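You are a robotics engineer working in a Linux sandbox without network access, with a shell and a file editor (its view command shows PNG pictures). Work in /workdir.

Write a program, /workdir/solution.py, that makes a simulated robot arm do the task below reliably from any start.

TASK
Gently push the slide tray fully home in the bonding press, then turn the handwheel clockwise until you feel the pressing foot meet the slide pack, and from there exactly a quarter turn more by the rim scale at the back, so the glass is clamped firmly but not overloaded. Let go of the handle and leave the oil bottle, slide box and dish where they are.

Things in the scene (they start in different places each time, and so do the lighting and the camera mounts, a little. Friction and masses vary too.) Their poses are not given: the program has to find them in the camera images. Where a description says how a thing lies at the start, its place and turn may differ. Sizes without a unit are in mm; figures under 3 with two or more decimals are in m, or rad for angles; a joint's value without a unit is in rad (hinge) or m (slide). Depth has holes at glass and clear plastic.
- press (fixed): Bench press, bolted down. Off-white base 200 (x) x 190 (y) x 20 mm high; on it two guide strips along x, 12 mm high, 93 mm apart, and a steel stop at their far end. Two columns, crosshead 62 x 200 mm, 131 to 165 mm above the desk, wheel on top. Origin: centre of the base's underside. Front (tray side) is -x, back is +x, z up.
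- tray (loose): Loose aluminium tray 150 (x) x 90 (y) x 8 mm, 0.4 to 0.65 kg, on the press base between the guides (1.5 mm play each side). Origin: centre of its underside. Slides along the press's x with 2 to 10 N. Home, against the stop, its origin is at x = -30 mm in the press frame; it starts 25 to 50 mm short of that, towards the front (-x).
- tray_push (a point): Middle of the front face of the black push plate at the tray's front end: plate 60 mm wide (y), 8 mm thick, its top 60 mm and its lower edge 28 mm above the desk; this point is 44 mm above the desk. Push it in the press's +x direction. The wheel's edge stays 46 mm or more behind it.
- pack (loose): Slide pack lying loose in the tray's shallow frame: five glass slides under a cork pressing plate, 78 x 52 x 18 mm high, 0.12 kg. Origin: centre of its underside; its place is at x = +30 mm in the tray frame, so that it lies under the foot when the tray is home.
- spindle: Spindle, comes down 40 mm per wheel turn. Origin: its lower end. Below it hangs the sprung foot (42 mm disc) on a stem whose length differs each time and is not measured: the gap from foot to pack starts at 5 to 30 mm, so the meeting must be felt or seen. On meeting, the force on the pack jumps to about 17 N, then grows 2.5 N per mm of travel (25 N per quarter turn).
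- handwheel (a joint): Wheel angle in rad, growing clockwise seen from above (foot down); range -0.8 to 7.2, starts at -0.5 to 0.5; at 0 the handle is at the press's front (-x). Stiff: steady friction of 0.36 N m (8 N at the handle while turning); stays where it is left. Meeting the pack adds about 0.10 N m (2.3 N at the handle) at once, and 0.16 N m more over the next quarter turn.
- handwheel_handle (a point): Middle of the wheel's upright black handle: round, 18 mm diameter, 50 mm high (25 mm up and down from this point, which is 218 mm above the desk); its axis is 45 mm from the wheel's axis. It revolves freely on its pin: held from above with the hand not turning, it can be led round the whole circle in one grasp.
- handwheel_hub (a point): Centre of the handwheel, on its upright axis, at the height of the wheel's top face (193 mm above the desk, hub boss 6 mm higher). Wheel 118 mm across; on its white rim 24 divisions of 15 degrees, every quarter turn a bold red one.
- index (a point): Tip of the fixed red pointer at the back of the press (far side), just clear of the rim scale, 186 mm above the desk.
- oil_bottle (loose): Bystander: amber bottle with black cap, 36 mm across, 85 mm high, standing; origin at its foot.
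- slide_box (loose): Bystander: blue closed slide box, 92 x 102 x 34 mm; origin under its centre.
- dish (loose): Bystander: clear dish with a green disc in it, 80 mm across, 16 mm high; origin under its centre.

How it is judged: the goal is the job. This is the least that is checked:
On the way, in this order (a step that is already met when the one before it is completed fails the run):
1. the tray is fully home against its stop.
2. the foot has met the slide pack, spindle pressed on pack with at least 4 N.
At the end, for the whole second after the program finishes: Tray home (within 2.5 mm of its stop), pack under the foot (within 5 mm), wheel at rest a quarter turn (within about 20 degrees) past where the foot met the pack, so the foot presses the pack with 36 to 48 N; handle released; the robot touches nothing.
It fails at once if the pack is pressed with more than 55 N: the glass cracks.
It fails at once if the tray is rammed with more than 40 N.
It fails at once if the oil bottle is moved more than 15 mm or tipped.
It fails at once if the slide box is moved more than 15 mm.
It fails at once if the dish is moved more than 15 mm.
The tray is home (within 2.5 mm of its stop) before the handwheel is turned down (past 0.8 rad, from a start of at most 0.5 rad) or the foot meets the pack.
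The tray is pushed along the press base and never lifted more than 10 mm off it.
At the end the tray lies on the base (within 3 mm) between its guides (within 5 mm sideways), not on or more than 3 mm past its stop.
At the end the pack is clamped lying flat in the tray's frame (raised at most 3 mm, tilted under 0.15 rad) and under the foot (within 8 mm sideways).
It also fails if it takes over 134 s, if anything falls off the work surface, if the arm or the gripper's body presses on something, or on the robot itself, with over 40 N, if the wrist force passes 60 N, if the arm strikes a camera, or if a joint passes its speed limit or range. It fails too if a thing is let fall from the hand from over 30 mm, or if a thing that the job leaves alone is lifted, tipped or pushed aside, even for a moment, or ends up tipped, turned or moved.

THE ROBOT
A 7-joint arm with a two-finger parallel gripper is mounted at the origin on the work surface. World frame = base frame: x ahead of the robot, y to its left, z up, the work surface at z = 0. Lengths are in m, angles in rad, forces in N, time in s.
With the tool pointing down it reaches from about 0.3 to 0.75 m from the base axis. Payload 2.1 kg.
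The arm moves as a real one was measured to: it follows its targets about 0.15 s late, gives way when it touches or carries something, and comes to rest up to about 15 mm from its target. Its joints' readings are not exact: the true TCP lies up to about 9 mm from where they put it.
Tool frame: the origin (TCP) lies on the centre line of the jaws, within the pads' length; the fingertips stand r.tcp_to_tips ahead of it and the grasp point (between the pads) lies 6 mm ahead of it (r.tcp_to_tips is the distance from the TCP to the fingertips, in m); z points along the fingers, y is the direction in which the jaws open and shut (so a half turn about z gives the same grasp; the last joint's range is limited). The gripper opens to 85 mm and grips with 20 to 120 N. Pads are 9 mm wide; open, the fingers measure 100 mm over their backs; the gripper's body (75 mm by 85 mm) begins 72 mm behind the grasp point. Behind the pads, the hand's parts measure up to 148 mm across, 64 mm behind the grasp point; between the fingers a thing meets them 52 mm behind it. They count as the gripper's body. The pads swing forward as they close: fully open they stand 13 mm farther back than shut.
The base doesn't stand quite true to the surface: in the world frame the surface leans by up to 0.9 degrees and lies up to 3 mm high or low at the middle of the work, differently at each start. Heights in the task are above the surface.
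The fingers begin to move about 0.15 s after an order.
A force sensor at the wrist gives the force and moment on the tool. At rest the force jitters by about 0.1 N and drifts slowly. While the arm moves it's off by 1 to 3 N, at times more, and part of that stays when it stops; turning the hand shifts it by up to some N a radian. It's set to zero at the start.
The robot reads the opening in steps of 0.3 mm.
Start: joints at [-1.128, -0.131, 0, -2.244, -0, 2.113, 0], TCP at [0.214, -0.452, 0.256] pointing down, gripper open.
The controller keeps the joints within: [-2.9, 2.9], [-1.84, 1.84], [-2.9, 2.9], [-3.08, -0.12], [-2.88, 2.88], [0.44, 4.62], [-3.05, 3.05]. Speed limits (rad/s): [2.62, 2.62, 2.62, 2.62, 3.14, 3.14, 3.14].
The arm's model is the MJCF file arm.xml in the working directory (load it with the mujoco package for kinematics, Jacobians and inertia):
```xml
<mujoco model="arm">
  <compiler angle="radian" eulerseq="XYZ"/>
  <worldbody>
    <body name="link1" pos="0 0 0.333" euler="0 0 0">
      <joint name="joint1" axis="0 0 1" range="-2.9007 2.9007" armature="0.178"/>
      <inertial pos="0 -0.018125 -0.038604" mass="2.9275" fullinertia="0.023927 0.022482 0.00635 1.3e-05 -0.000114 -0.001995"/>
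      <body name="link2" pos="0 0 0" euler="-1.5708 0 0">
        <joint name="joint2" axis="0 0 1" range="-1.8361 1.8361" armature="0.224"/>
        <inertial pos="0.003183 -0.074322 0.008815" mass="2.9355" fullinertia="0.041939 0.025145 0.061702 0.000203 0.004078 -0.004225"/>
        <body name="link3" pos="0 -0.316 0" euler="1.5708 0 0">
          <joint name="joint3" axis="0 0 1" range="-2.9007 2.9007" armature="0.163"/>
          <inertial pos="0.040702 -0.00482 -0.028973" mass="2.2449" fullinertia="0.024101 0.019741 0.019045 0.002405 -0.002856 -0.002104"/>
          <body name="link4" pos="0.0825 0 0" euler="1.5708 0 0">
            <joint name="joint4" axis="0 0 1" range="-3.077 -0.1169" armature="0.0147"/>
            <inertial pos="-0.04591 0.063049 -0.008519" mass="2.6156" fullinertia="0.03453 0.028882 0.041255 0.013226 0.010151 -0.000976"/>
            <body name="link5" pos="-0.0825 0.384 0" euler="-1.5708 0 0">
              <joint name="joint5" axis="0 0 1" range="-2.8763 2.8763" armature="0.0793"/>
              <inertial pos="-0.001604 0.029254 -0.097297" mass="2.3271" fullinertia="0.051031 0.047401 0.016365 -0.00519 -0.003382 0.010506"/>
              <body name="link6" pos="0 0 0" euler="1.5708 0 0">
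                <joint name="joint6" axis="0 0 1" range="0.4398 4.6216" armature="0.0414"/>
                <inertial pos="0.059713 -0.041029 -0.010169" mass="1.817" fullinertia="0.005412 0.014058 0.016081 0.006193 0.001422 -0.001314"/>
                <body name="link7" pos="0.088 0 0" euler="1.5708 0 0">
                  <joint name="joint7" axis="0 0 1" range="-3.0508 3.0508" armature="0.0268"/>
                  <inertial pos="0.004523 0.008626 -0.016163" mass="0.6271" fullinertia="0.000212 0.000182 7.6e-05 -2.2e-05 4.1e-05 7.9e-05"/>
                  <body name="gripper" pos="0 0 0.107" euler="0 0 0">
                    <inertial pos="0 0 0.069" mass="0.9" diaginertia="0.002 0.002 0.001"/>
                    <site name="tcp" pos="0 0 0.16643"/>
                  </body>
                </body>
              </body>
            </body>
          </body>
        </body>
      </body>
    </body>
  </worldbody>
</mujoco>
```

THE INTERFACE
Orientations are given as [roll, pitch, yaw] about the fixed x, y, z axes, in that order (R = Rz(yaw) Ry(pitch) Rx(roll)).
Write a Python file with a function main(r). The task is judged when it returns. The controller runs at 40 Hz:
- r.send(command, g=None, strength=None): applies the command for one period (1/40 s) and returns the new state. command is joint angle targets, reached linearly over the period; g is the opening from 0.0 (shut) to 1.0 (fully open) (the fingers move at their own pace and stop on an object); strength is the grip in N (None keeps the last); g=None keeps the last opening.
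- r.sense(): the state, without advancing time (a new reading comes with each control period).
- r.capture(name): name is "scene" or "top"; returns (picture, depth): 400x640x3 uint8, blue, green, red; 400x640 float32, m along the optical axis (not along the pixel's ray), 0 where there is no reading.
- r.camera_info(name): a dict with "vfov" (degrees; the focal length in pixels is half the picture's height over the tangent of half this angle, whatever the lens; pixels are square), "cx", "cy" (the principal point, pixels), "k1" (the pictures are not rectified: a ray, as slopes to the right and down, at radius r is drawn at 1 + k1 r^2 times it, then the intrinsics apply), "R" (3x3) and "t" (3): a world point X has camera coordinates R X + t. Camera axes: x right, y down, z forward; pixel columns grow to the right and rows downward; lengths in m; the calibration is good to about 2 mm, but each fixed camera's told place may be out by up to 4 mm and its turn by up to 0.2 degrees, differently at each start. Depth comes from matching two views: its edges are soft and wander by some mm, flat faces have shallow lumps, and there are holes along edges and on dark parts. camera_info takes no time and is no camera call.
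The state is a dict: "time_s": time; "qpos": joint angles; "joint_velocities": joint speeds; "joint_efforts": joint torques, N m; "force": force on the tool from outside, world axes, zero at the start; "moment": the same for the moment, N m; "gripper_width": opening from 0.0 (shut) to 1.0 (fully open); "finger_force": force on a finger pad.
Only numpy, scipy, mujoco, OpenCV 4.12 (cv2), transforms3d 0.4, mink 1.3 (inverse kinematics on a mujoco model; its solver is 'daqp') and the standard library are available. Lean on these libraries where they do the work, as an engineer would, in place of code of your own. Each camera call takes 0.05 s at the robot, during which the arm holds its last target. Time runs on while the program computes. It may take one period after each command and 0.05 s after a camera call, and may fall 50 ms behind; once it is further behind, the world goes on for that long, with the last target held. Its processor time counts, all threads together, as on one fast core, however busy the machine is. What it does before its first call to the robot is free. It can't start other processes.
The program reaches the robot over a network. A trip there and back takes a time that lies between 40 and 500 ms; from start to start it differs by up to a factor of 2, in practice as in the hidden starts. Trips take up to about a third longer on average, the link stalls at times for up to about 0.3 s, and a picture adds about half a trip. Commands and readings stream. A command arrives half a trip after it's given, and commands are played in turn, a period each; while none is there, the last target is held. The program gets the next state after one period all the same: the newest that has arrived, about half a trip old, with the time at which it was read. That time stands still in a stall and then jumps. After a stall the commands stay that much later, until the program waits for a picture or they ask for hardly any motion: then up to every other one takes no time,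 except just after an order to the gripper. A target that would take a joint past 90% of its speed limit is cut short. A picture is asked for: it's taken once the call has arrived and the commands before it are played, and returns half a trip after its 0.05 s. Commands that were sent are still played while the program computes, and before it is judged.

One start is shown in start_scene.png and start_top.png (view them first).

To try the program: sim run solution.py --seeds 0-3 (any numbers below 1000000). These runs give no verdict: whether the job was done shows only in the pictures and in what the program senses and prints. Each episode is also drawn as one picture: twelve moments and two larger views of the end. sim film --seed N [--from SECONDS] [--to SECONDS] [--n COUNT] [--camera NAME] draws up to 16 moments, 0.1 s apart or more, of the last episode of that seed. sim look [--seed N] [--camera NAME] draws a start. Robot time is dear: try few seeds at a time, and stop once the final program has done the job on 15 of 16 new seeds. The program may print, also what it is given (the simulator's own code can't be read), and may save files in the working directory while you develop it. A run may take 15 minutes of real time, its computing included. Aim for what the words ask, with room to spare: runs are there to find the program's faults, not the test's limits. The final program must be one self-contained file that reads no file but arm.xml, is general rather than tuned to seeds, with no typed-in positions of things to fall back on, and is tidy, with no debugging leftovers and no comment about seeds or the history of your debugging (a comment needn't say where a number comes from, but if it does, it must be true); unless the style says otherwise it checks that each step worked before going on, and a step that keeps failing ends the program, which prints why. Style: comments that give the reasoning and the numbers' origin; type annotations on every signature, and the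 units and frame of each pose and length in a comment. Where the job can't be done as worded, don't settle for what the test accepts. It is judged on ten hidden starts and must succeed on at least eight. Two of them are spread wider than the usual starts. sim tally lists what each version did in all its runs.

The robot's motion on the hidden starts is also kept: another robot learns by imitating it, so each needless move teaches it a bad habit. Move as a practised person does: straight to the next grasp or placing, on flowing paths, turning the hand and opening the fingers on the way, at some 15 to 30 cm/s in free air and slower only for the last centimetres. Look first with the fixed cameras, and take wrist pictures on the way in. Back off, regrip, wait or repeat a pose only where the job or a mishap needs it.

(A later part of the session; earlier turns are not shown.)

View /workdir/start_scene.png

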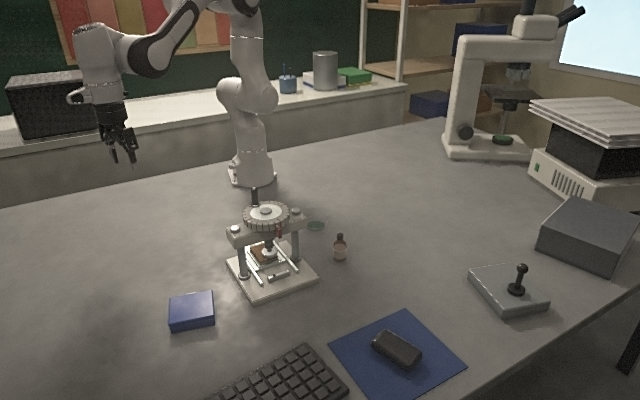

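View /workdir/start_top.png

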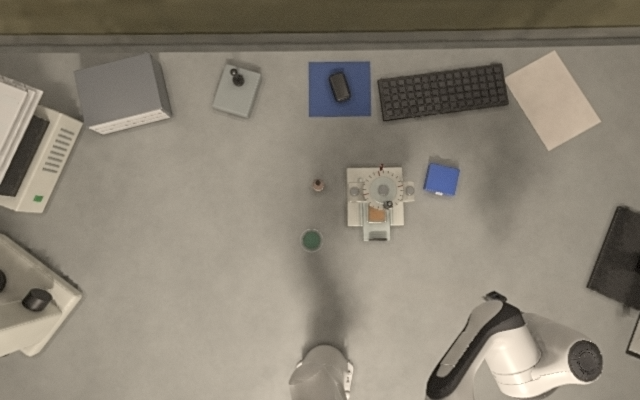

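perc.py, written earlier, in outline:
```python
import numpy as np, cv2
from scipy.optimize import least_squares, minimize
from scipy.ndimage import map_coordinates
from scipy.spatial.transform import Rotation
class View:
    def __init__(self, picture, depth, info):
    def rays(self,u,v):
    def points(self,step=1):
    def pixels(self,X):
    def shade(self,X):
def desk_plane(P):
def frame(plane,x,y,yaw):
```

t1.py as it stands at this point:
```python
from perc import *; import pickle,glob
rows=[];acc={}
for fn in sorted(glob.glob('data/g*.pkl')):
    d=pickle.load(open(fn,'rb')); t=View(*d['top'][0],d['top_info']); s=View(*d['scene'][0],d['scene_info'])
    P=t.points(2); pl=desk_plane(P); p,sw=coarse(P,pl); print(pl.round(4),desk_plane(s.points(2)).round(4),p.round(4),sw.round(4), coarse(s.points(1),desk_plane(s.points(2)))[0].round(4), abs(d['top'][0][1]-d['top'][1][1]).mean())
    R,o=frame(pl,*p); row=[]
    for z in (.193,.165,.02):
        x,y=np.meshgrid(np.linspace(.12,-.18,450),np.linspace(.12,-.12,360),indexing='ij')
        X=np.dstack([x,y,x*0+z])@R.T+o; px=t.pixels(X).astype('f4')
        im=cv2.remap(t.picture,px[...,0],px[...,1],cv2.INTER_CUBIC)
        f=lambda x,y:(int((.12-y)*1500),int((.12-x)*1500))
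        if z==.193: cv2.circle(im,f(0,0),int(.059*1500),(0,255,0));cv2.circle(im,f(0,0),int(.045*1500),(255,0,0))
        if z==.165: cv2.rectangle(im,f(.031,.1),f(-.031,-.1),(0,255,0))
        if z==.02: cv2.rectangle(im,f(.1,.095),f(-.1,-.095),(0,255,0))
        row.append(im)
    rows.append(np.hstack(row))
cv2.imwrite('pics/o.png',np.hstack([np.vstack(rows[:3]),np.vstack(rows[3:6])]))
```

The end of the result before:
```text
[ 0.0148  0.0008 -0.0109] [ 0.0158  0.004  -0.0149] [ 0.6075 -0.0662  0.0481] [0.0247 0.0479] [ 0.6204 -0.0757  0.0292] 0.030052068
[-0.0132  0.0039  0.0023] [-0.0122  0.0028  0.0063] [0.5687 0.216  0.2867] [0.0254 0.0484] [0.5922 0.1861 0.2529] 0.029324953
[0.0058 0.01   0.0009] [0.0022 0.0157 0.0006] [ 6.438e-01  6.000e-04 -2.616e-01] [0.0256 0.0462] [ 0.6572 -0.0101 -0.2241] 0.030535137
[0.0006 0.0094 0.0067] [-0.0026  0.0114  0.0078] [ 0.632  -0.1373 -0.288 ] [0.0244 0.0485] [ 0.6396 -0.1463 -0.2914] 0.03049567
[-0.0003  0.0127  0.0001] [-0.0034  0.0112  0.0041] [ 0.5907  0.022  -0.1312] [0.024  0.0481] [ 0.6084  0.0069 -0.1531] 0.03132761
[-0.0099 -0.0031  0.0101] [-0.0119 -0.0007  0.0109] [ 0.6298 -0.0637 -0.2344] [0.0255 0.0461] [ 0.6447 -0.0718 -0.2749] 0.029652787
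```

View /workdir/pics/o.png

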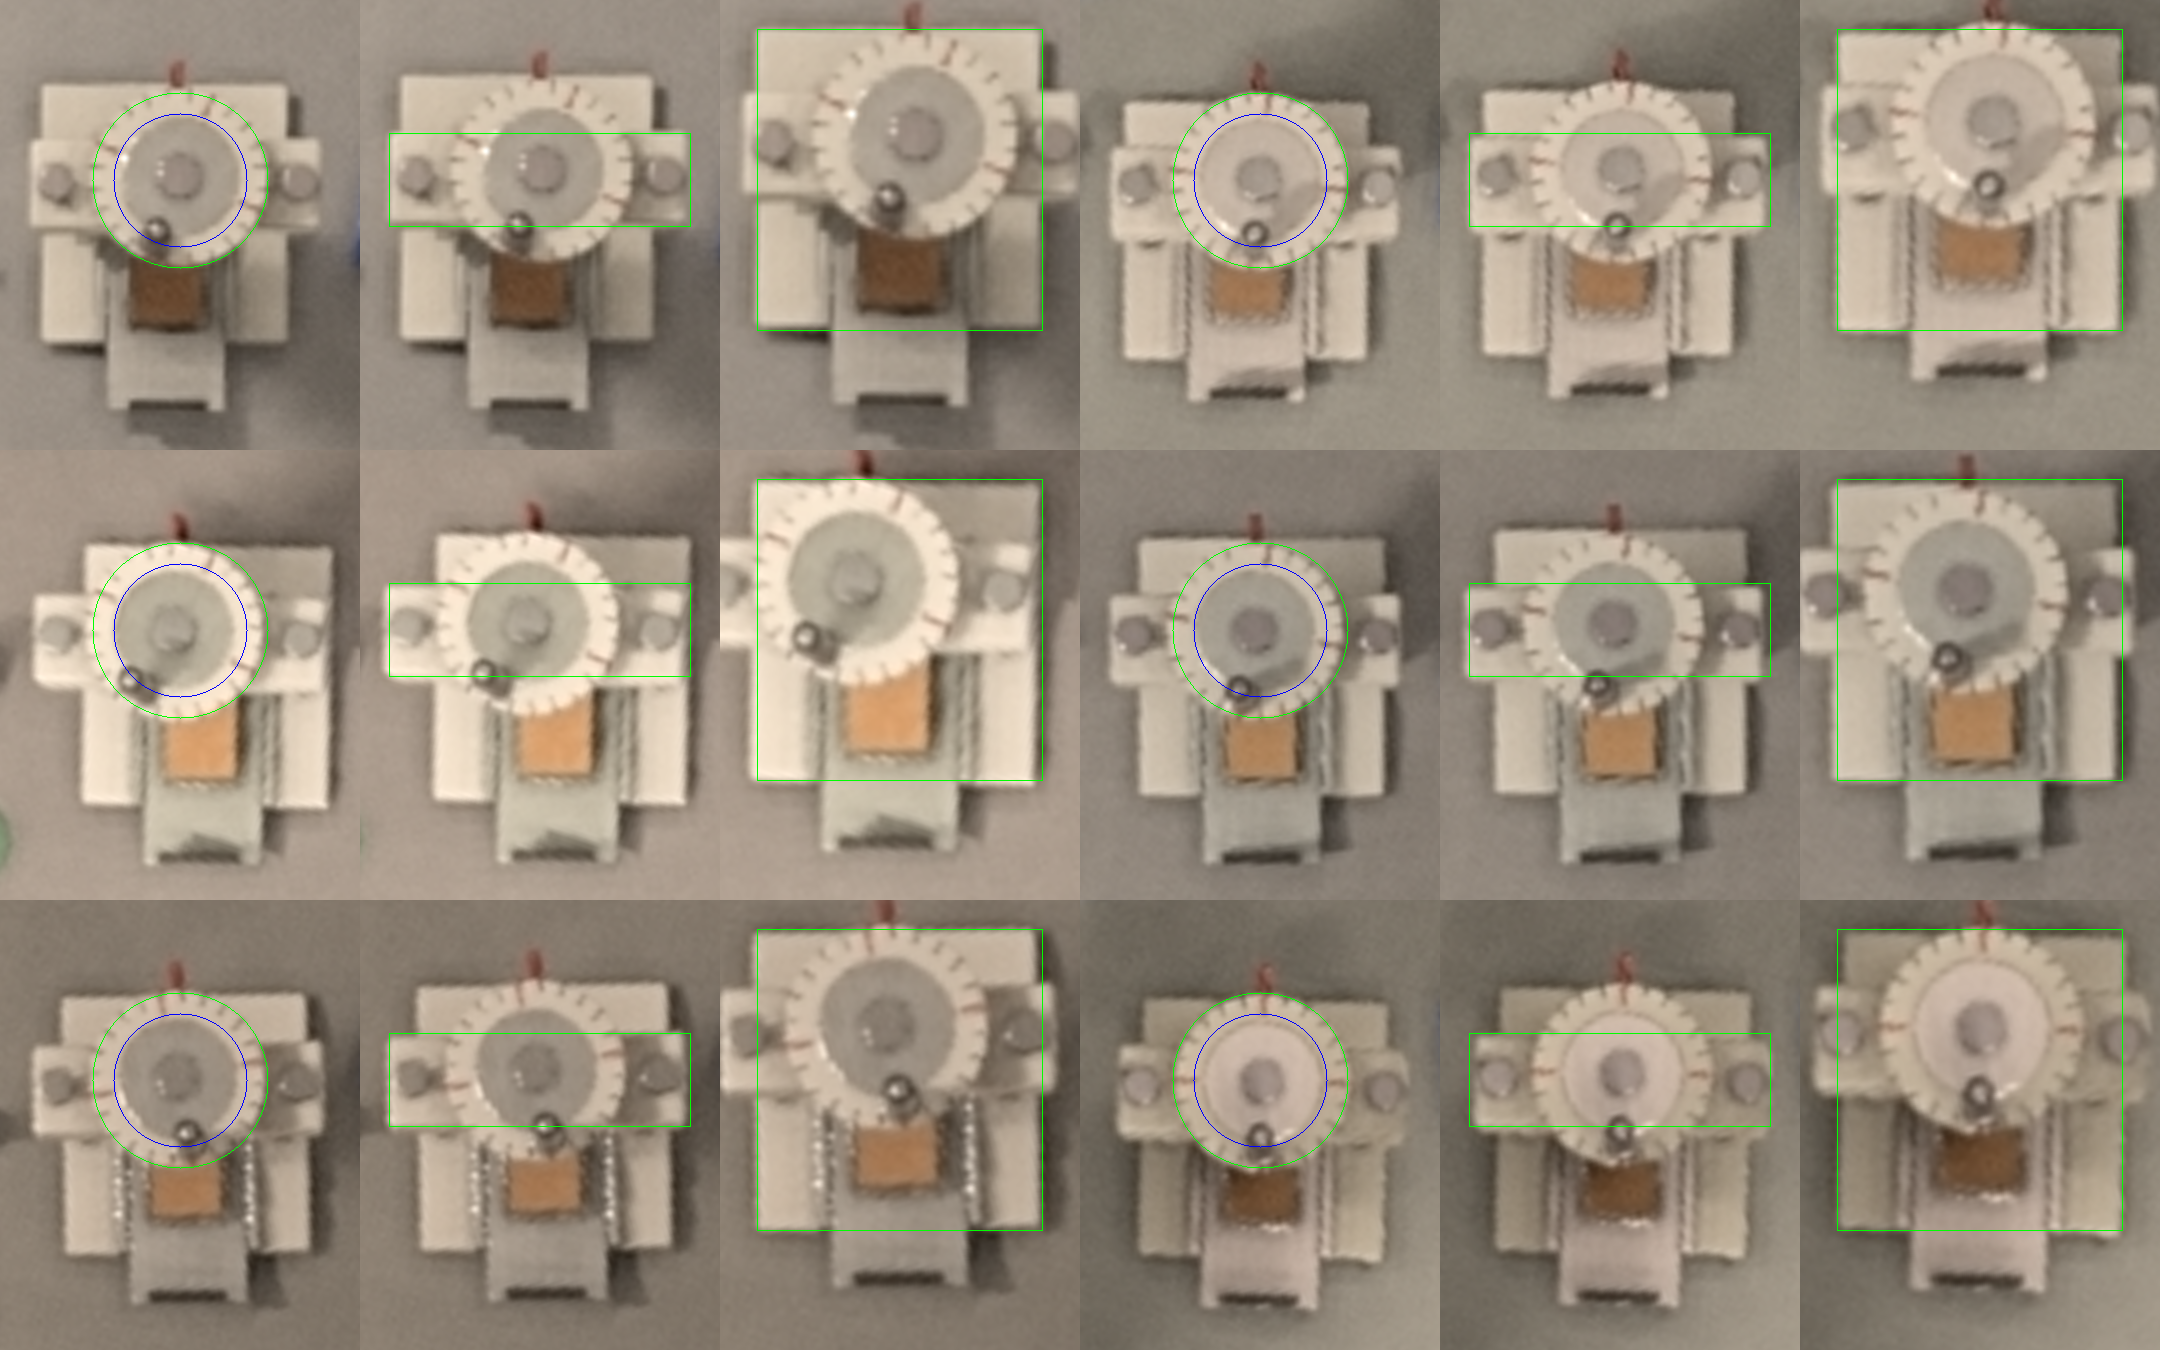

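```bash
cd /workdir; cat >> perc.py <<'E'

def outline():
    pts=[];nrm=[]
    def line(a,b,z,n):
        p=np.linspace(a,b,int(np.linalg.norm(np.subtract(a,b))/.003)); pts.append(np.c_[p,np.full(len(p),z)]); nrm.append(np.tile([*n,0],(len(p),1)))
    def circ(y,r,z):
        a=np.arange(0,2*np.pi,.003/r); n=np.c_[np.cos(a),np.sin(a),0*a]; pts.append(n*r+[0,y,z]); nrm.append(-n)
    line((.1,-.09),(.1,.09),.02,(1,0))
    for s in (1,-1):
        line((-.095,s*.095),(.095,s*.095),.02,(0,s)); line((-.1,s*.055),(-.1,s*.09),.02,(-1,0))
        line((-.028,s*.1),(.028,s*.1),.165,(0,s))
    circ(0,.040,.193)
    return np.vstack(pts),np.vstack(nrm)
def refine(t,pl,p):
    P,N=outline()
    def cost(d):
        R,o=frame(pl,*(p+d*[.001,.001,.01]))
        g=t.shade((P-.002*N)@R.T+o)-t.shade((P+.002*N)@R.T+o)
        return -np.tanh(g/30).mean()
    import itertools
    d=min((np.array(d,float) for d in itertools.product((-3,0,3),repeat=3)),key=cost)
    r=minimize(cost,d,method='Nelder-Mead',options=dict(initial_simplex=d+np.vstack([np.zeros(3),1.5*np.eye(3)]),xatol=.1,fatol=1e-3))
    return p+r.x*[.001,.001,.01],-r.fun
def handle(t,R,o):
    th=np.arange(-.9,.9,.01); a=np.linspace(0,2*np.pi,16,endpoint=False)
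    c=np.c_[-.045*np.cos(th),.045*np.sin(th),0*th]
    ring=np.c_[.007*np.cos(a),.007*np.sin(a),0*a+.243]
    s=t.shade((c[:,None]+ring)@R.T+o).mean(1)
    return th[s.argmin()],s.min()/np.median(s)
def handle2(t,R,o):
    th=np.arange(-.9,.9,.01)
    c=np.c_[-.045*np.cos(th),.045*np.sin(th),0*th]
    a=np.linspace(0,2*np.pi,8,endpoint=False)
    ring=np.vstack([np.c_[.007*np.cos(a),.007*np.sin(a),0*a+z] for z in (.205,.215,.225,.235)])
    s=t.shade((c[:,None]+ring)@R.T+o).mean(1)
    return th[s.argmin()],s.min()/np.median(s)
def plate(t,R,o):
    x=np.arange(-.175,-.09,.0005)
    X=np.stack(np.meshgrid(x,np.linspace(-.024,.024,13),[.06],indexing='ij'),-1)[:,:,0]
    s=sum(t.shade((X+[d,0,0])@R.T+o).mean(1) for d in (.002,.004,.006))
    return x[s.argmin()],s.min()/np.median(s)
E
cat > t1.py <<'E'
from perc import *; import pickle,glob,time
rows=[];acc=[]
for fn in sorted(glob.glob('data/g*.pkl')):
  d=pickle.load(open(fn,'rb'))
  for k in (1,0):
    t0=time.time()
    t=View(*d['top'][k],d['top_info'])
    P=t.points(2); pl=desk_plane(P); p0,sw=coarse(P,pl); p,sc=refine(t,pl,p0)
    R,o=frame(pl,*p); row=[]; h=handle(t,R,o); px_=plate(t,R,o)
    print(p.round(4),(p-p0).round(4),round(sc,2),np.round(h,3),np.round(px_,4),round(time.time()-t0,3))
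  s=View(*d['scene'][0],d['scene_info'])
  for z in (.243,.165,.02):
        x,y=np.meshgrid(np.linspace(.12,-.18,450),np.linspace(.12,-.12,360),indexing='ij')
        X=np.dstack([x,y,x*0+z])@R.T+o; px=t.pixels(X).astype('f4')
        im=cv2.remap(t.picture,px[...,0],px[...,1],cv2.INTER_CUBIC)
        f=lambda x,y:(int((.12-y)*1500),int((.12-x)*1500))
        if z==.243: cv2.circle(im,f(-.045*np.cos(h[0]),.045*np.sin(h[0])),int(.009*1500),(0,255,0))
        if z==.165: cv2.rectangle(im,f(.031,.1),f(-.031,-.1),(0,255,0))
        if z==.02: cv2.rectangle(im,f(.1,.095),f(-.1,-.095),(0,255,0))
        row.append(im)
  rows.append(np.hstack(row))
  a=np.linspace(0,6.28,90); print('   radial',[int(t.shade(np.c_[r*np.cos(a),r*np.sin(a),a*0+.193]@R.T+o).mean()) for r in np.arange(.034,.048,.001)])
cv2.imwrite('pics/o.png',np.hstack([np.vstack(rows[:3]),np.vstack(rows[3:6])]))
E
python t1.py
```

View /workdir/pics/o.png

```text
[ 0.6084 -0.0659  0.0464] [ 0.0023 -0.0004  0.0089] 0.59 [0.39  0.567] [-0.093   0.5045] 0.028
[ 0.6083 -0.0661  0.0457] [ 0.0008  0.0001 -0.0023] 0.59 [0.39  0.558] [-0.093   0.5025] 0.024
   radial [155, 155, 157, 159, 163, 167, 172, 177, 181, 184, 185, 186, 187, 187]
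[0.5667 0.2193 0.2668] [-0.0026  0.0043  0.0317] 0.82 [0.2   0.615] [-0.147   0.5987] 0.023
[0.5667 0.2194 0.267 ] [-0.002   0.0034 -0.0196] 0.82 [0.2   0.609] [-0.1465  0.5984] 0.021
   radial [172, 171, 171, 173, 177, 184, 193, 201, 208, 212, 215, 217, 218, 218]
[ 0.6447  0.0016 -0.2489] [0.0001 0.0026 0.0224] 0.67 [-0.16   0.579] [-0.1405  0.4903] 0.022
[ 0.6447  0.0017 -0.2486] [0.001  0.0011 0.013 ] 0.67 [-0.16   0.583] [-0.141   0.4927] 0.02
   radial [141, 142, 144, 147, 152, 157, 163, 168, 173, 176, 178, 179, 179, 179]
[ 0.632  -0.137  -0.2944] [ 0.0001 -0.0004  0.0256] 0.56 [0.11  0.635] [-0.135   0.5162] 0.02
[ 0.632  -0.1369 -0.2935] [ 0.      0.0004 -0.0055] 0.56 [0.11  0.633] [-0.135   0.5138] 0.02
   radial [171, 171, 171, 171, 172, 174, 176, 180, 184, 187, 189, 191, 192, 193]
[ 0.5899  0.0257 -0.1329] [-0.0008  0.0048  0.0084] 0.63 [0.16  0.619] [-0.1525  0.4828] 0.022
[ 0.5899  0.0257 -0.1328] [-0.0009  0.0037 -0.0016] 0.63 [0.16  0.621] [-0.1525  0.4809] 0.019
   radial [144, 145, 146, 148, 151, 155, 159, 164, 169, 172, 174, 175, 176, 177]
[ 0.6281 -0.065  -0.2571] [-0.0028 -0.0005 -0.0314] 0.38 [0.01  0.597] [-0.14    0.5262] 0.02
[ 0.6281 -0.0651 -0.2569] [-0.0017 -0.0014 -0.0225] 0.39 [0.01 0.6 ] [-0.14    0.5238] 0.02
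   radial [178, 178, 176, 173, 169, 165, 163, 162, 164, 165, 166, 167, 167, 168]
```

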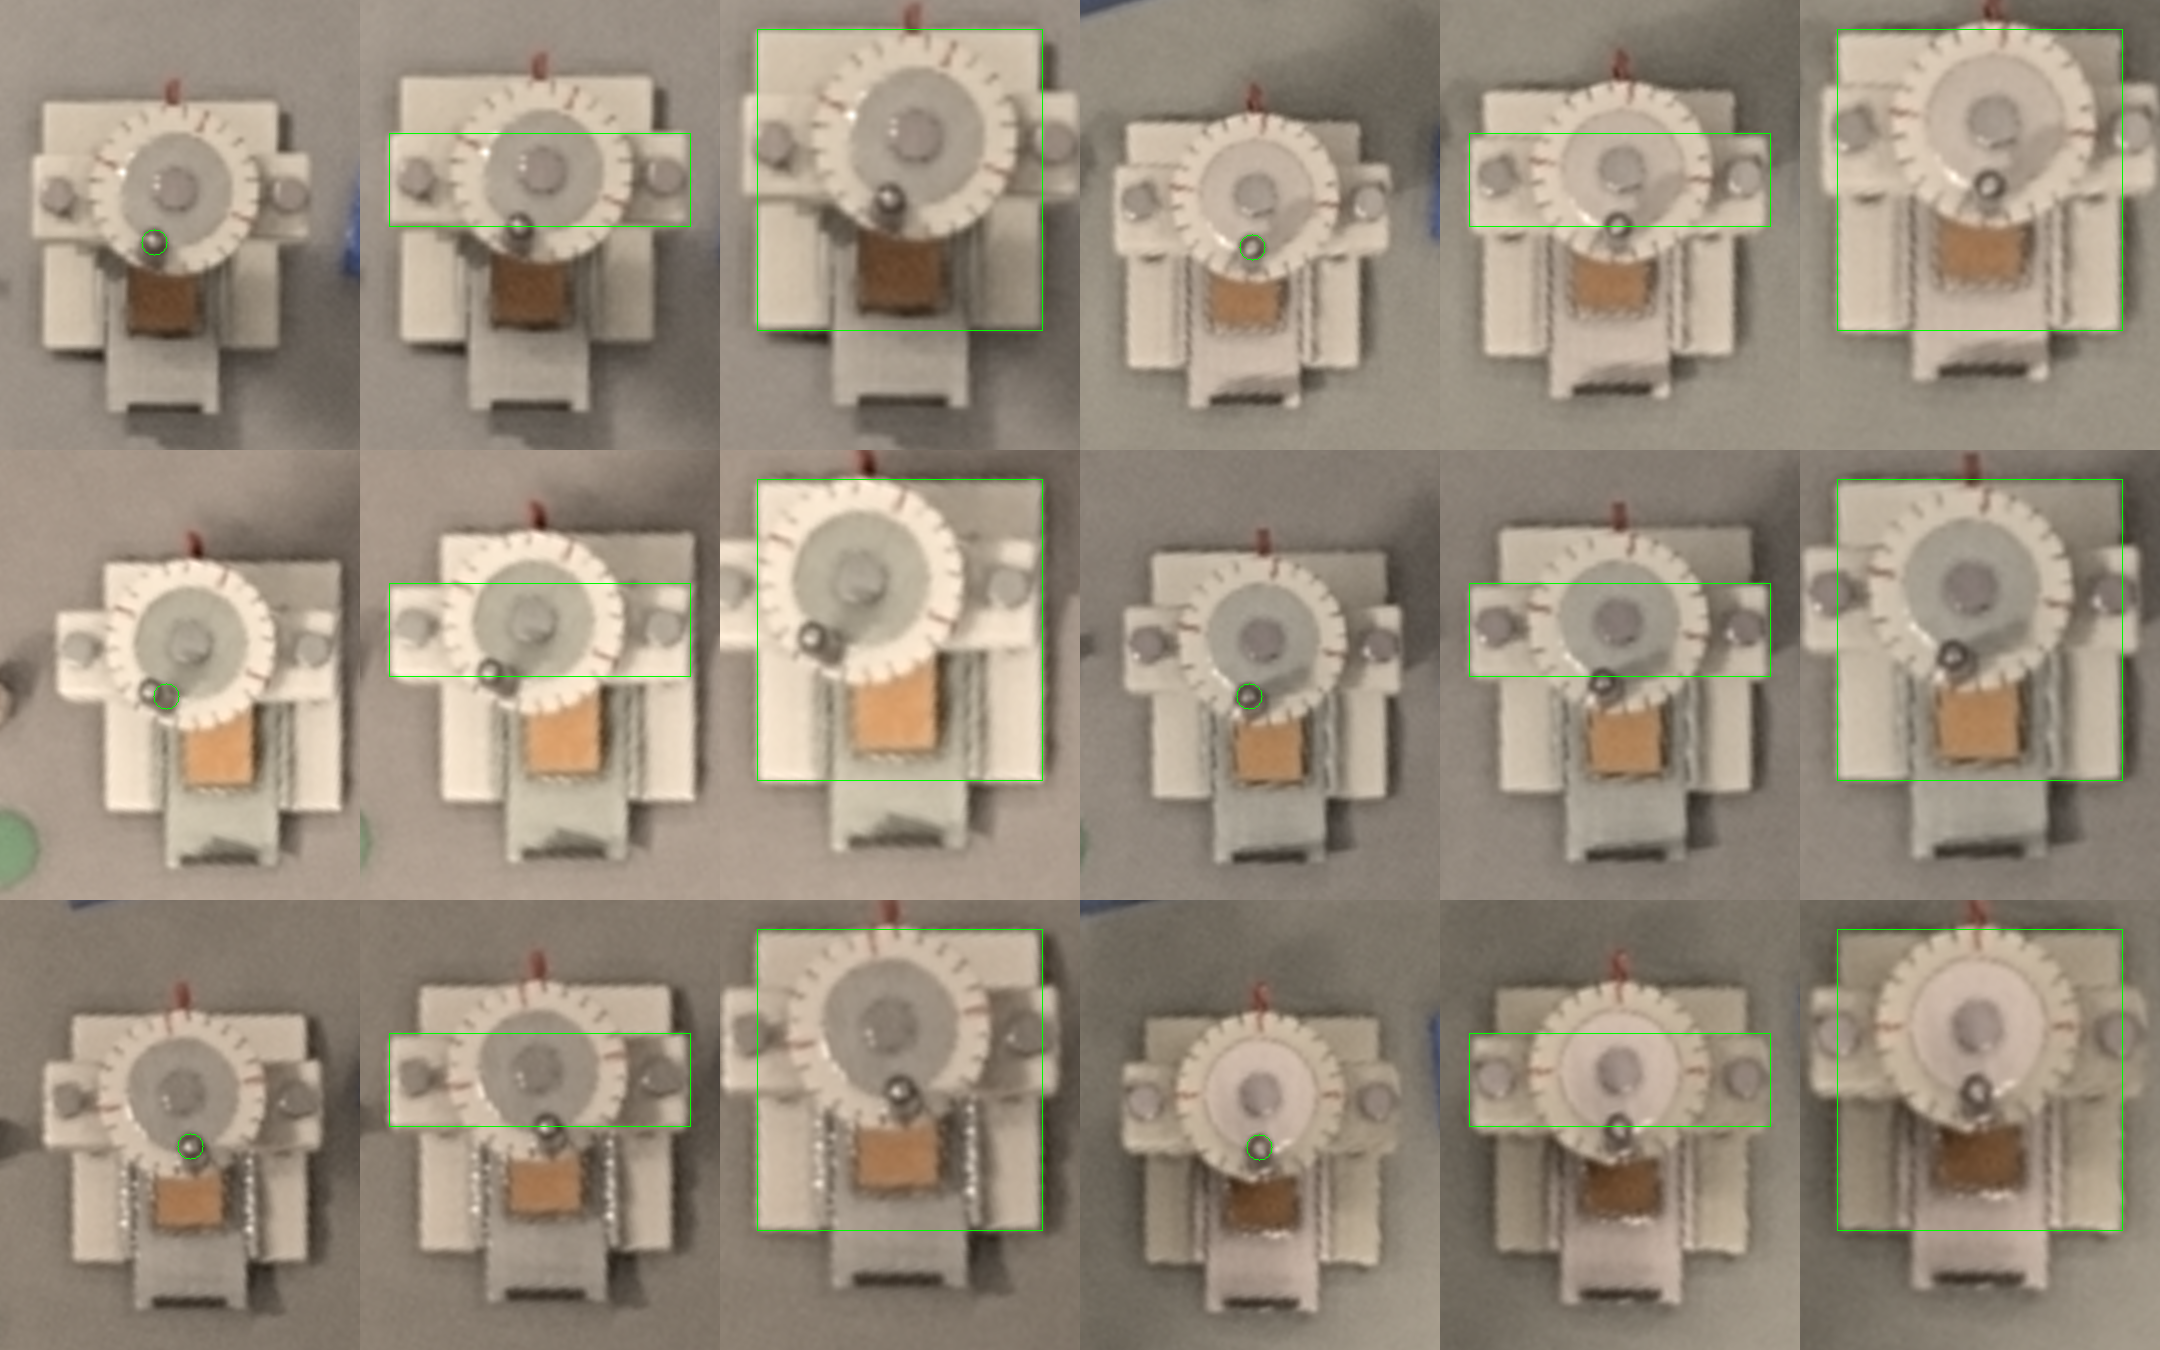

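```bash
cd /workdir; cat >> perc.py <<'E'
def handle3(t,R,o):
    th=np.arange(-.9,.9,.005)
    red=(t.picture[...,2].astype('f4')-t.picture[...,1])
    a=th[:,None,None]+np.array([1,2,3])[None,:,None]*np.pi/2; r=np.linspace(.049,.057,5)[None,None,:]
    X=np.stack([-r*np.cos(a),r*np.sin(a),0*a*r+.193],-1)@R.T+o; p=t.pixels(X)
    s=map_coordinates(red,[p[...,1],p[...,0]],order=1).mean((1,2))
    from scipy.ndimage import gaussian_filter1d as gf
    s=gf(s,6)
    return th[s.argmax()],s.max()-np.median(s)
def plate(t,R,o):
    x=np.arange(-.175,-.095,.0005)
    X=np.stack(np.meshgrid(x,np.linspace(-.024,.024,13),[.06],indexing='ij'),-1)[:,:,0]
    f=lambda d:t.shade((X+[d,0,0])@R.T+o).mean(1)
    s=(f(.002)+f(.004)+f(.006))/3/np.minimum(f(-.006),f(.016))
    return x[s.argmin()],s.min()
E
cat > t2.py <<'E'
from perc import *; import pickle,glob,time
for fn in sorted(glob.glob('data/g*.pkl')):
    d=pickle.load(open(fn,'rb'))
    t=View(*d['top'][0],d['top_info'])
    P=t.points(2); pl=desk_plane(P); p0,sw=coarse(P,pl); p,sc=refine(t,pl,p0)
    R,o=frame(pl,*p); print(*[np.round(f(t,R,o),4) for f in (handle,handle2,handle3,plate)])
E
python t2.py
cat > exp_body.py <<'E'
import mujoco, mink, pickle, time
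DT=.025
class Arm:
    def __init__(s,r):
        s.r=r; s.m=mujoco.MjModel.from_xml_path('arm.xml'); s.d=mujoco.MjData(s.m)
        s.cfg=mink.Configuration(s.m); s.task=mink.FrameTask('tcp','site',1.,.5); s.post=mink.PostureTask(s.m,[0,0,.02,0,0,0,0]); s.post.set_target(np.zeros(7))
        s.log=[]; s.tag=''
    def begin(s):
        s.st=s.r.sense(); s.cfg.update(s.st['qpos']); s.p,s.R=s.fk(s.st['qpos']); s.pc,s.Rc=s.p.copy(),s.R.copy(); s.bias=np.zeros(7)
    def fk(s,q):
        s.d.qpos[:]=q; mujoco.mj_kinematics(s.m,s.d); return s.d.site_xpos[0].copy(),s.d.site_xmat[0].reshape(3,3).copy()
    def step(s,p,R,g=None,st=None,ki=0):
        s.task.set_target(mink.SE3.from_rotation_and_translation(mink.SO3.from_matrix(R),p))
        for _ in range(2): s.cfg.integrate_inplace(mink.solve_ik(s.cfg,[s.task,s.post],1.,'daqp',1e-6),1.)
        s.bias+=ki*DT*(s.cfg.q-s.st['qpos'])
        s.st=s.r.send(s.cfg.q+s.bias,g,st); s.pc,s.Rc=p,R; s.p,s.R=s.fk(s.st['qpos'])
        s.log.append(dict(s.st,qc=s.cfg.q+s.bias,qr=s.cfg.q,pc=p.copy(),p=s.p,R=s.R,tag=s.tag))
    def go(s,pts,R,T,g=None):
        from scipy.interpolate import BPoly
        b=BPoly(np.array([s.pc,*pts])[:,None],[0,1]); R0=s.Rc; w=Rotation.from_matrix(R@R0.T).as_rotvec()
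        for u in np.linspace(0,1,int(T/DT)+1)[1:]:
            u=u**3*(10-15*u+6*u*u); s.step(b(u),Rotation.from_rotvec(w*u).as_matrix()@R0,g)
    def hold(s,T,g=None,st=None,ki=0):
        for _ in range(int(T/DT)): s.step(s.pc,s.Rc,g,st,ki)
def main(r):
    a=Arm(r); cap=r.capture('top'); t=View(*cap,r.camera_info('top'))
    P=t.points(2); pl=desk_plane(P); p0,sw=coarse(P,pl); p,sc=refine(t,pl,p0); R,o=frame(pl,*p)
    th=handle3(t,R,o)[0]; xp=plate(t,R,o)[0]; a.begin(); print(p,th,xp,a.R.round(2))
    W=lambda *v:R@np.array(v)+o
    down=R@np.diag([1.,-1,-1]); tilt=R@Rotation.from_euler('y',-.2).as_matrix()@np.diag([1.,-1,-1])
    caps={}
    try:
        tip=lambda x,z:W(x,0,z)-tilt[:,2]*.025
        a.tag='go'; a.go([tip(xp-.06,.25),tip(xp-.03,.042)],tilt,3.,0.); a.hold(.8); a.tag='settle'; a.hold(2,ki=1.)
        f0=a.st['force']; x=xp-.03; a.tag='push'
        while (f0-a.st['force'])@R[:,0]<16 and x<-.05:
            x+=.015*DT; a.step(tip(x,.042),tilt)
        a.tag='pushed'; a.hold(1)
        tp=R.T@(a.p+a.R[:,2]*.025-o); print('tip',tp,a.st['force']-f0); dx=tp[0]+.0045+.105
        caps['push']=r.capture('scene')
        H=lambda th,z=.228:W(-.045*np.cos(th)+dx,.045*np.sin(th),z)
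        a.tag='up'; a.go([tip(-.15,.05),tip(-.15,.34),H(th,.30)],down,2.5); a.hold(.8,.6); a.hold(1.5,ki=1.)
        a.go([H(th,.232)],down,1.); a.hold(.6); a.hold(2,ki=1.); caps['pre']=r.capture('scene')
        a.tag='pre'; a.hold(.5); f0=a.st['force']; a.tag='close'; a.hold(2.,0.,80); print('w',a.st['gripper_width']*85,a.st['force']-f0)
        a.tag='turn'; c=th; hub=W(dx,0,0); hi=0
        while c<th+6.5:
            c+=.4*DT; a.step(H(c,.232),down)
            d=R.T@(a.p-hub); F=R.T@(a.st['force']-f0); ft=-(F[0]*d[1]-F[1]*d[0])/np.hypot(*d[:2])
            hi=hi+1 if ft>13.5 else 0
            if hi>5: break
        a.tag='end'; a.hold(1); caps['end']=r.capture('scene'); a.tag='open'; a.hold(1.5,.6); a.go([a.pc+[0,0,.08]],down,1.); a.hold(.5)
    finally:
        pickle.dump(dict(log=a.log,R=R,o=o,th=th,xp=xp,caps=caps,top=cap,ti=r.camera_info('top'),si=r.camera_info('scene')),open(f'data/e_{o[0]:.3f}_{o[1]:.3f}.pkl','wb'))
E
cat perc.py exp_body.py > exp.py; sim run exp.py --seeds 0-1; ls data pics
```

```text
[0.39   0.5576] [0.35   0.5937] [0.38   5.8627] [-0.154   0.7563]
[0.2    0.6087] [0.32   0.6201] [0.455  4.8354] [-0.147   0.6491]
[-0.16    0.5827] [-0.19   0.668] [-0.18    6.5056] [-0.141   0.5639]
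[0.11   0.6328] [0.11   0.7002] [0.085  6.4397] [-0.135   0.5835]
[0.16  0.621] [0.18   0.6565] [0.165  5.3898] [-0.1525  0.5311]
[0.01   0.6003] [0.01   0.6012] [-0.01   9.524] [-0.14  0.66]
seed 0: ran (42.53 s, 0.06 s of it while the program computed)
  peaks (forces smoothed over 0.04 s; joint_speed as a share of its limit): {'wrist_N': 23.6, 'joint_speed': 0.32}
  printed:
    [ 0.63199826 -0.1369165  -0.29347752] 0.08500000000000085 -0.13499999999999995 [[ 0.43 -0.9  -0.  ]
     [-0.9  -0.43  0.  ]
     [-0.   -0.   -1.  ]]
    tip [-0.11168576 -0.00132528  0.04271027] [-19.48948495   6.34660526  11.6004991 ]
    w 14.714754098360656 [-1.41613118 -4.66007156  1.59238733]
seed 1: ran (39.08 s, 0.05 s of it while the program computed)
  peaks (forces smoothed over 0.04 s; joint_speed as a share of its limit): {'wrist_N': 23.91, 'joint_speed': 0.6}
  printed:
    [0.56668692 0.21938833 0.26704181] 0.4550000000000013 -0.14699999999999996 [[ 0.43 -0.9  -0.  ]
     [-0.9  -0.43  0.  ]
     [-0.   -0.   -1.  ]]
    tip [-0.10920299 -0.00237169  0.04247598] [-20.68681352  -3.51019992  11.63656464]
    w 15.327868852459018 [ 2.79102076 -7.60067867  2.38020526]
seed 0 drawn, picture: /workdir/pics/film_8_0.png
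seed 1 drawn, picture: /workdir/pics/film_8_1.png
2 run
data:
e_0.567_0.219.pkl
e_0.632_-0.137.pkl
g1799219047729374439.pkl
g1799219047814657684.pkl
g1799219047843997003.pkl
g1799219047955423616.pkl
g1799219051624789537.pkl
g1799219052062178951.pkl

pics:
film_8_0.png
film_8_1.png
look_1.png
o.png
scene.png
top.png
```

View /workdir/pics/film_8_0.png

```bash
cd /workdir; python -c "import matplotlib; print(matplotlib.__version__)"; cat > plot.py <<'E'
import numpy as np, cv2
COL=[(0,0,220),(0,150,0),(220,0,0),(0,150,220),(180,0,180),(150,150,0),(0,0,0)]
def panel(x,ys,title,w=900,h=260,yl=None,vl=()):
    im=np.full((h,w,3),255,'u1'); ys=np.array(ys,float).reshape(len(x),-1); x=np.array(x)
    lo,hi=yl or (np.nanmin(ys),np.nanmax(ys)); hi+=1e-9
    X=lambda v:50+(v-x.min())/(np.ptp(x)+1e-9)*(w-60); Y=lambda v:h-20-(v-lo)/(hi-lo)*(h-35)
    def ticks(a,b):
        s=10**np.floor(np.log10((b-a)/5)); s*=[1,2,5,10][np.searchsorted([1.5,3.5,7.5],(b-a)/7/s)]; return np.arange(np.ceil(a/s)*s,b,s)
    for t in ticks(lo,hi): cv2.line(im,(50,int(Y(t))),(w,int(Y(t))),(220,)*3); cv2.putText(im,f'{t:.3g}',(2,int(Y(t))+4),0,.4,(0,0,0))
    for t in ticks(x.min(),x.max()): cv2.line(im,(int(X(t)),10),(int(X(t)),h-20),(220,)*3); cv2.putText(im,f'{t:.3g}',(int(X(t))-8,h-5),0,.4,(0,0,0))
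    for t in vl: cv2.line(im,(int(X(t)),10),(int(X(t)),h-20),(0,0,0))
    for k in range(ys.shape[1]): cv2.polylines(im,[np.c_[X(x),np.clip(Y(ys[:,k]),-9,h+9)].astype('i4')],False,COL[k%7],1,cv2.LINE_AA)
    cv2.putText(im,title,(60,14),0,.5,(0,0,0)); return im
E
cat > a1.py <<'E'
from plot import *; import pickle,glob
cols=[]
for fn in sorted(glob.glob('data/e_*.pkl')):
    d=pickle.load(open(fn,'rb')); L=d['log']; R=d['R']; o=d['o']; G=lambda k:np.array([l[k] for l in L]); t=G('time_s'); tag=G('tag')
    p=(G('p')-o)@R; pc=(G('pc')-o)@R; F=G('force')@R; i=np.arange(len(t))*.025
    m=tag=='turn'; A=np.c_[2*p[m,:2],np.ones(m.sum())]; c=np.linalg.lstsq(A,(p[m,:2]**2).sum(1),rcond=None)[0]; print(c[:2],np.sqrt(c[2]+c[:2]@c[:2]))
    q=p[:,:2]-c[:2]; an=np.unwrap(np.arctan2(q[m,1],-q[m,0])); f=(F-F[tag=='pre'].mean(0))[m]
    ft=-(f[:,0]*np.sin(an)+f[:,1]*np.cos(an)); fr=-f[:,0]*np.cos(an)+f[:,1]*np.sin(an)
    cols.append(np.vstack([panel(i,(p-pc)*1000,'p-pc mm',yl=(-30,30)),panel(i,F,'F'),panel(i,G('qc')-G('qpos'),'qc-q',yl=(-.05,.05)),panel(np.degrees(an),np.c_[ft,fr,f[:,2]],'ft fr fz'),panel(i[m],np.c_[np.gradient(an)*40*10,np.linalg.norm(q[m],axis=1)*1000-45,G('gripper_width')[m]*85-15],'w*10, r-45, width'),panel(i,G('moment')@R,'M')]))
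cv2.imwrite('pics/p.png',np.hstack(cols))
E
python a1.py
```

View /workdir/pics/p.png

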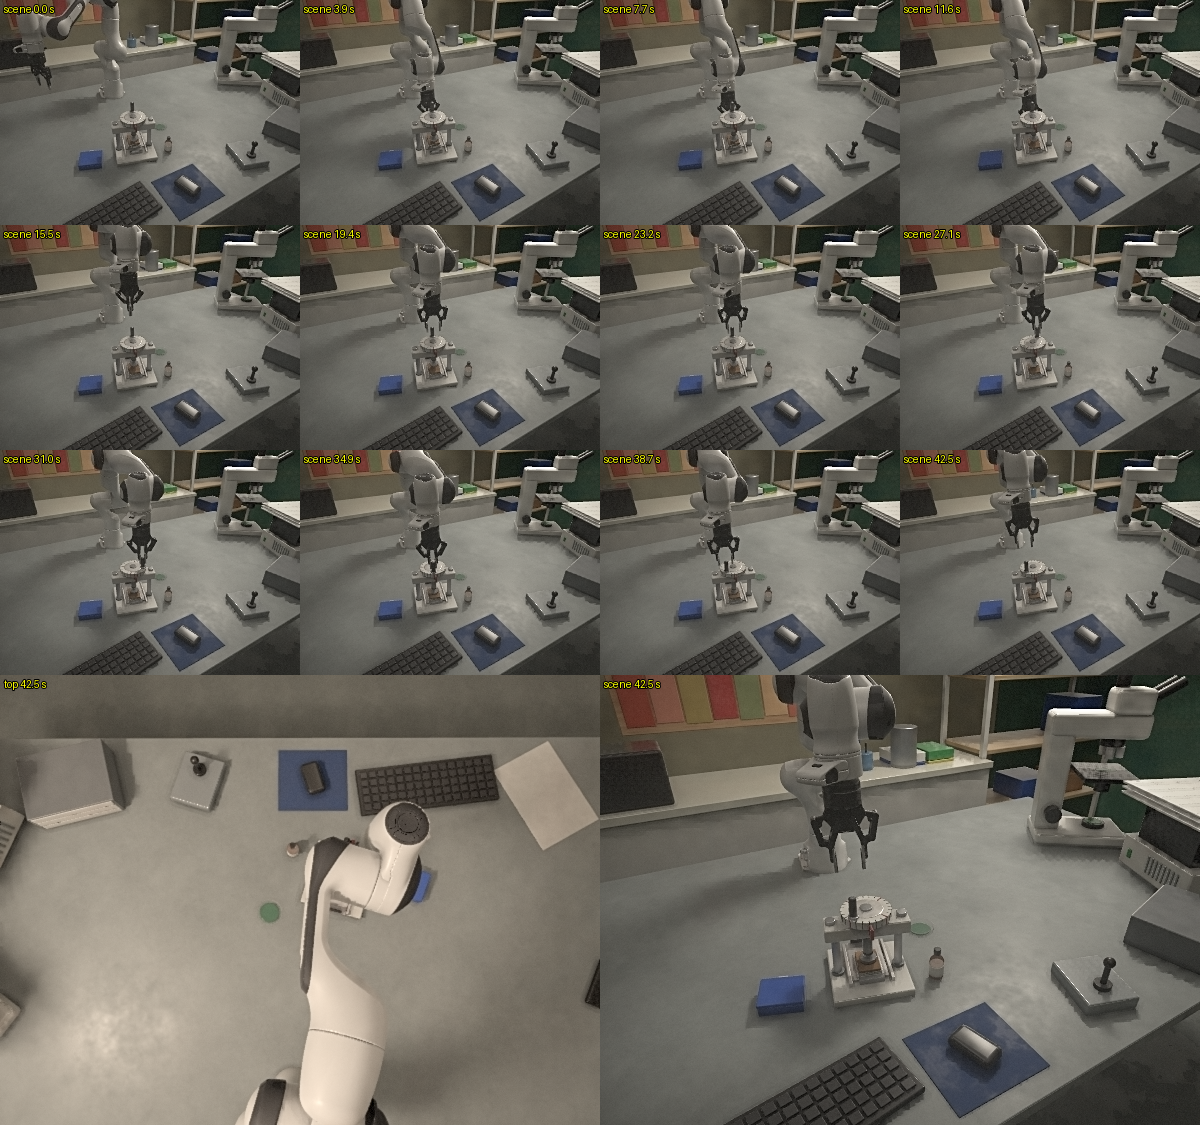

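```text
[-0.00014575 -0.01242771] 0.043904590162307806
[-0.00215048 -0.00919048] 0.04474327642890791
Traceback (most recent call last):
  File "<string>", line 1, in <module>
    import matplotlib; print(matplotlib.__version__)
    ^^^^^^^^^^^^^^^^^
ModuleNotFoundError: No module named 'matplotlib'
```

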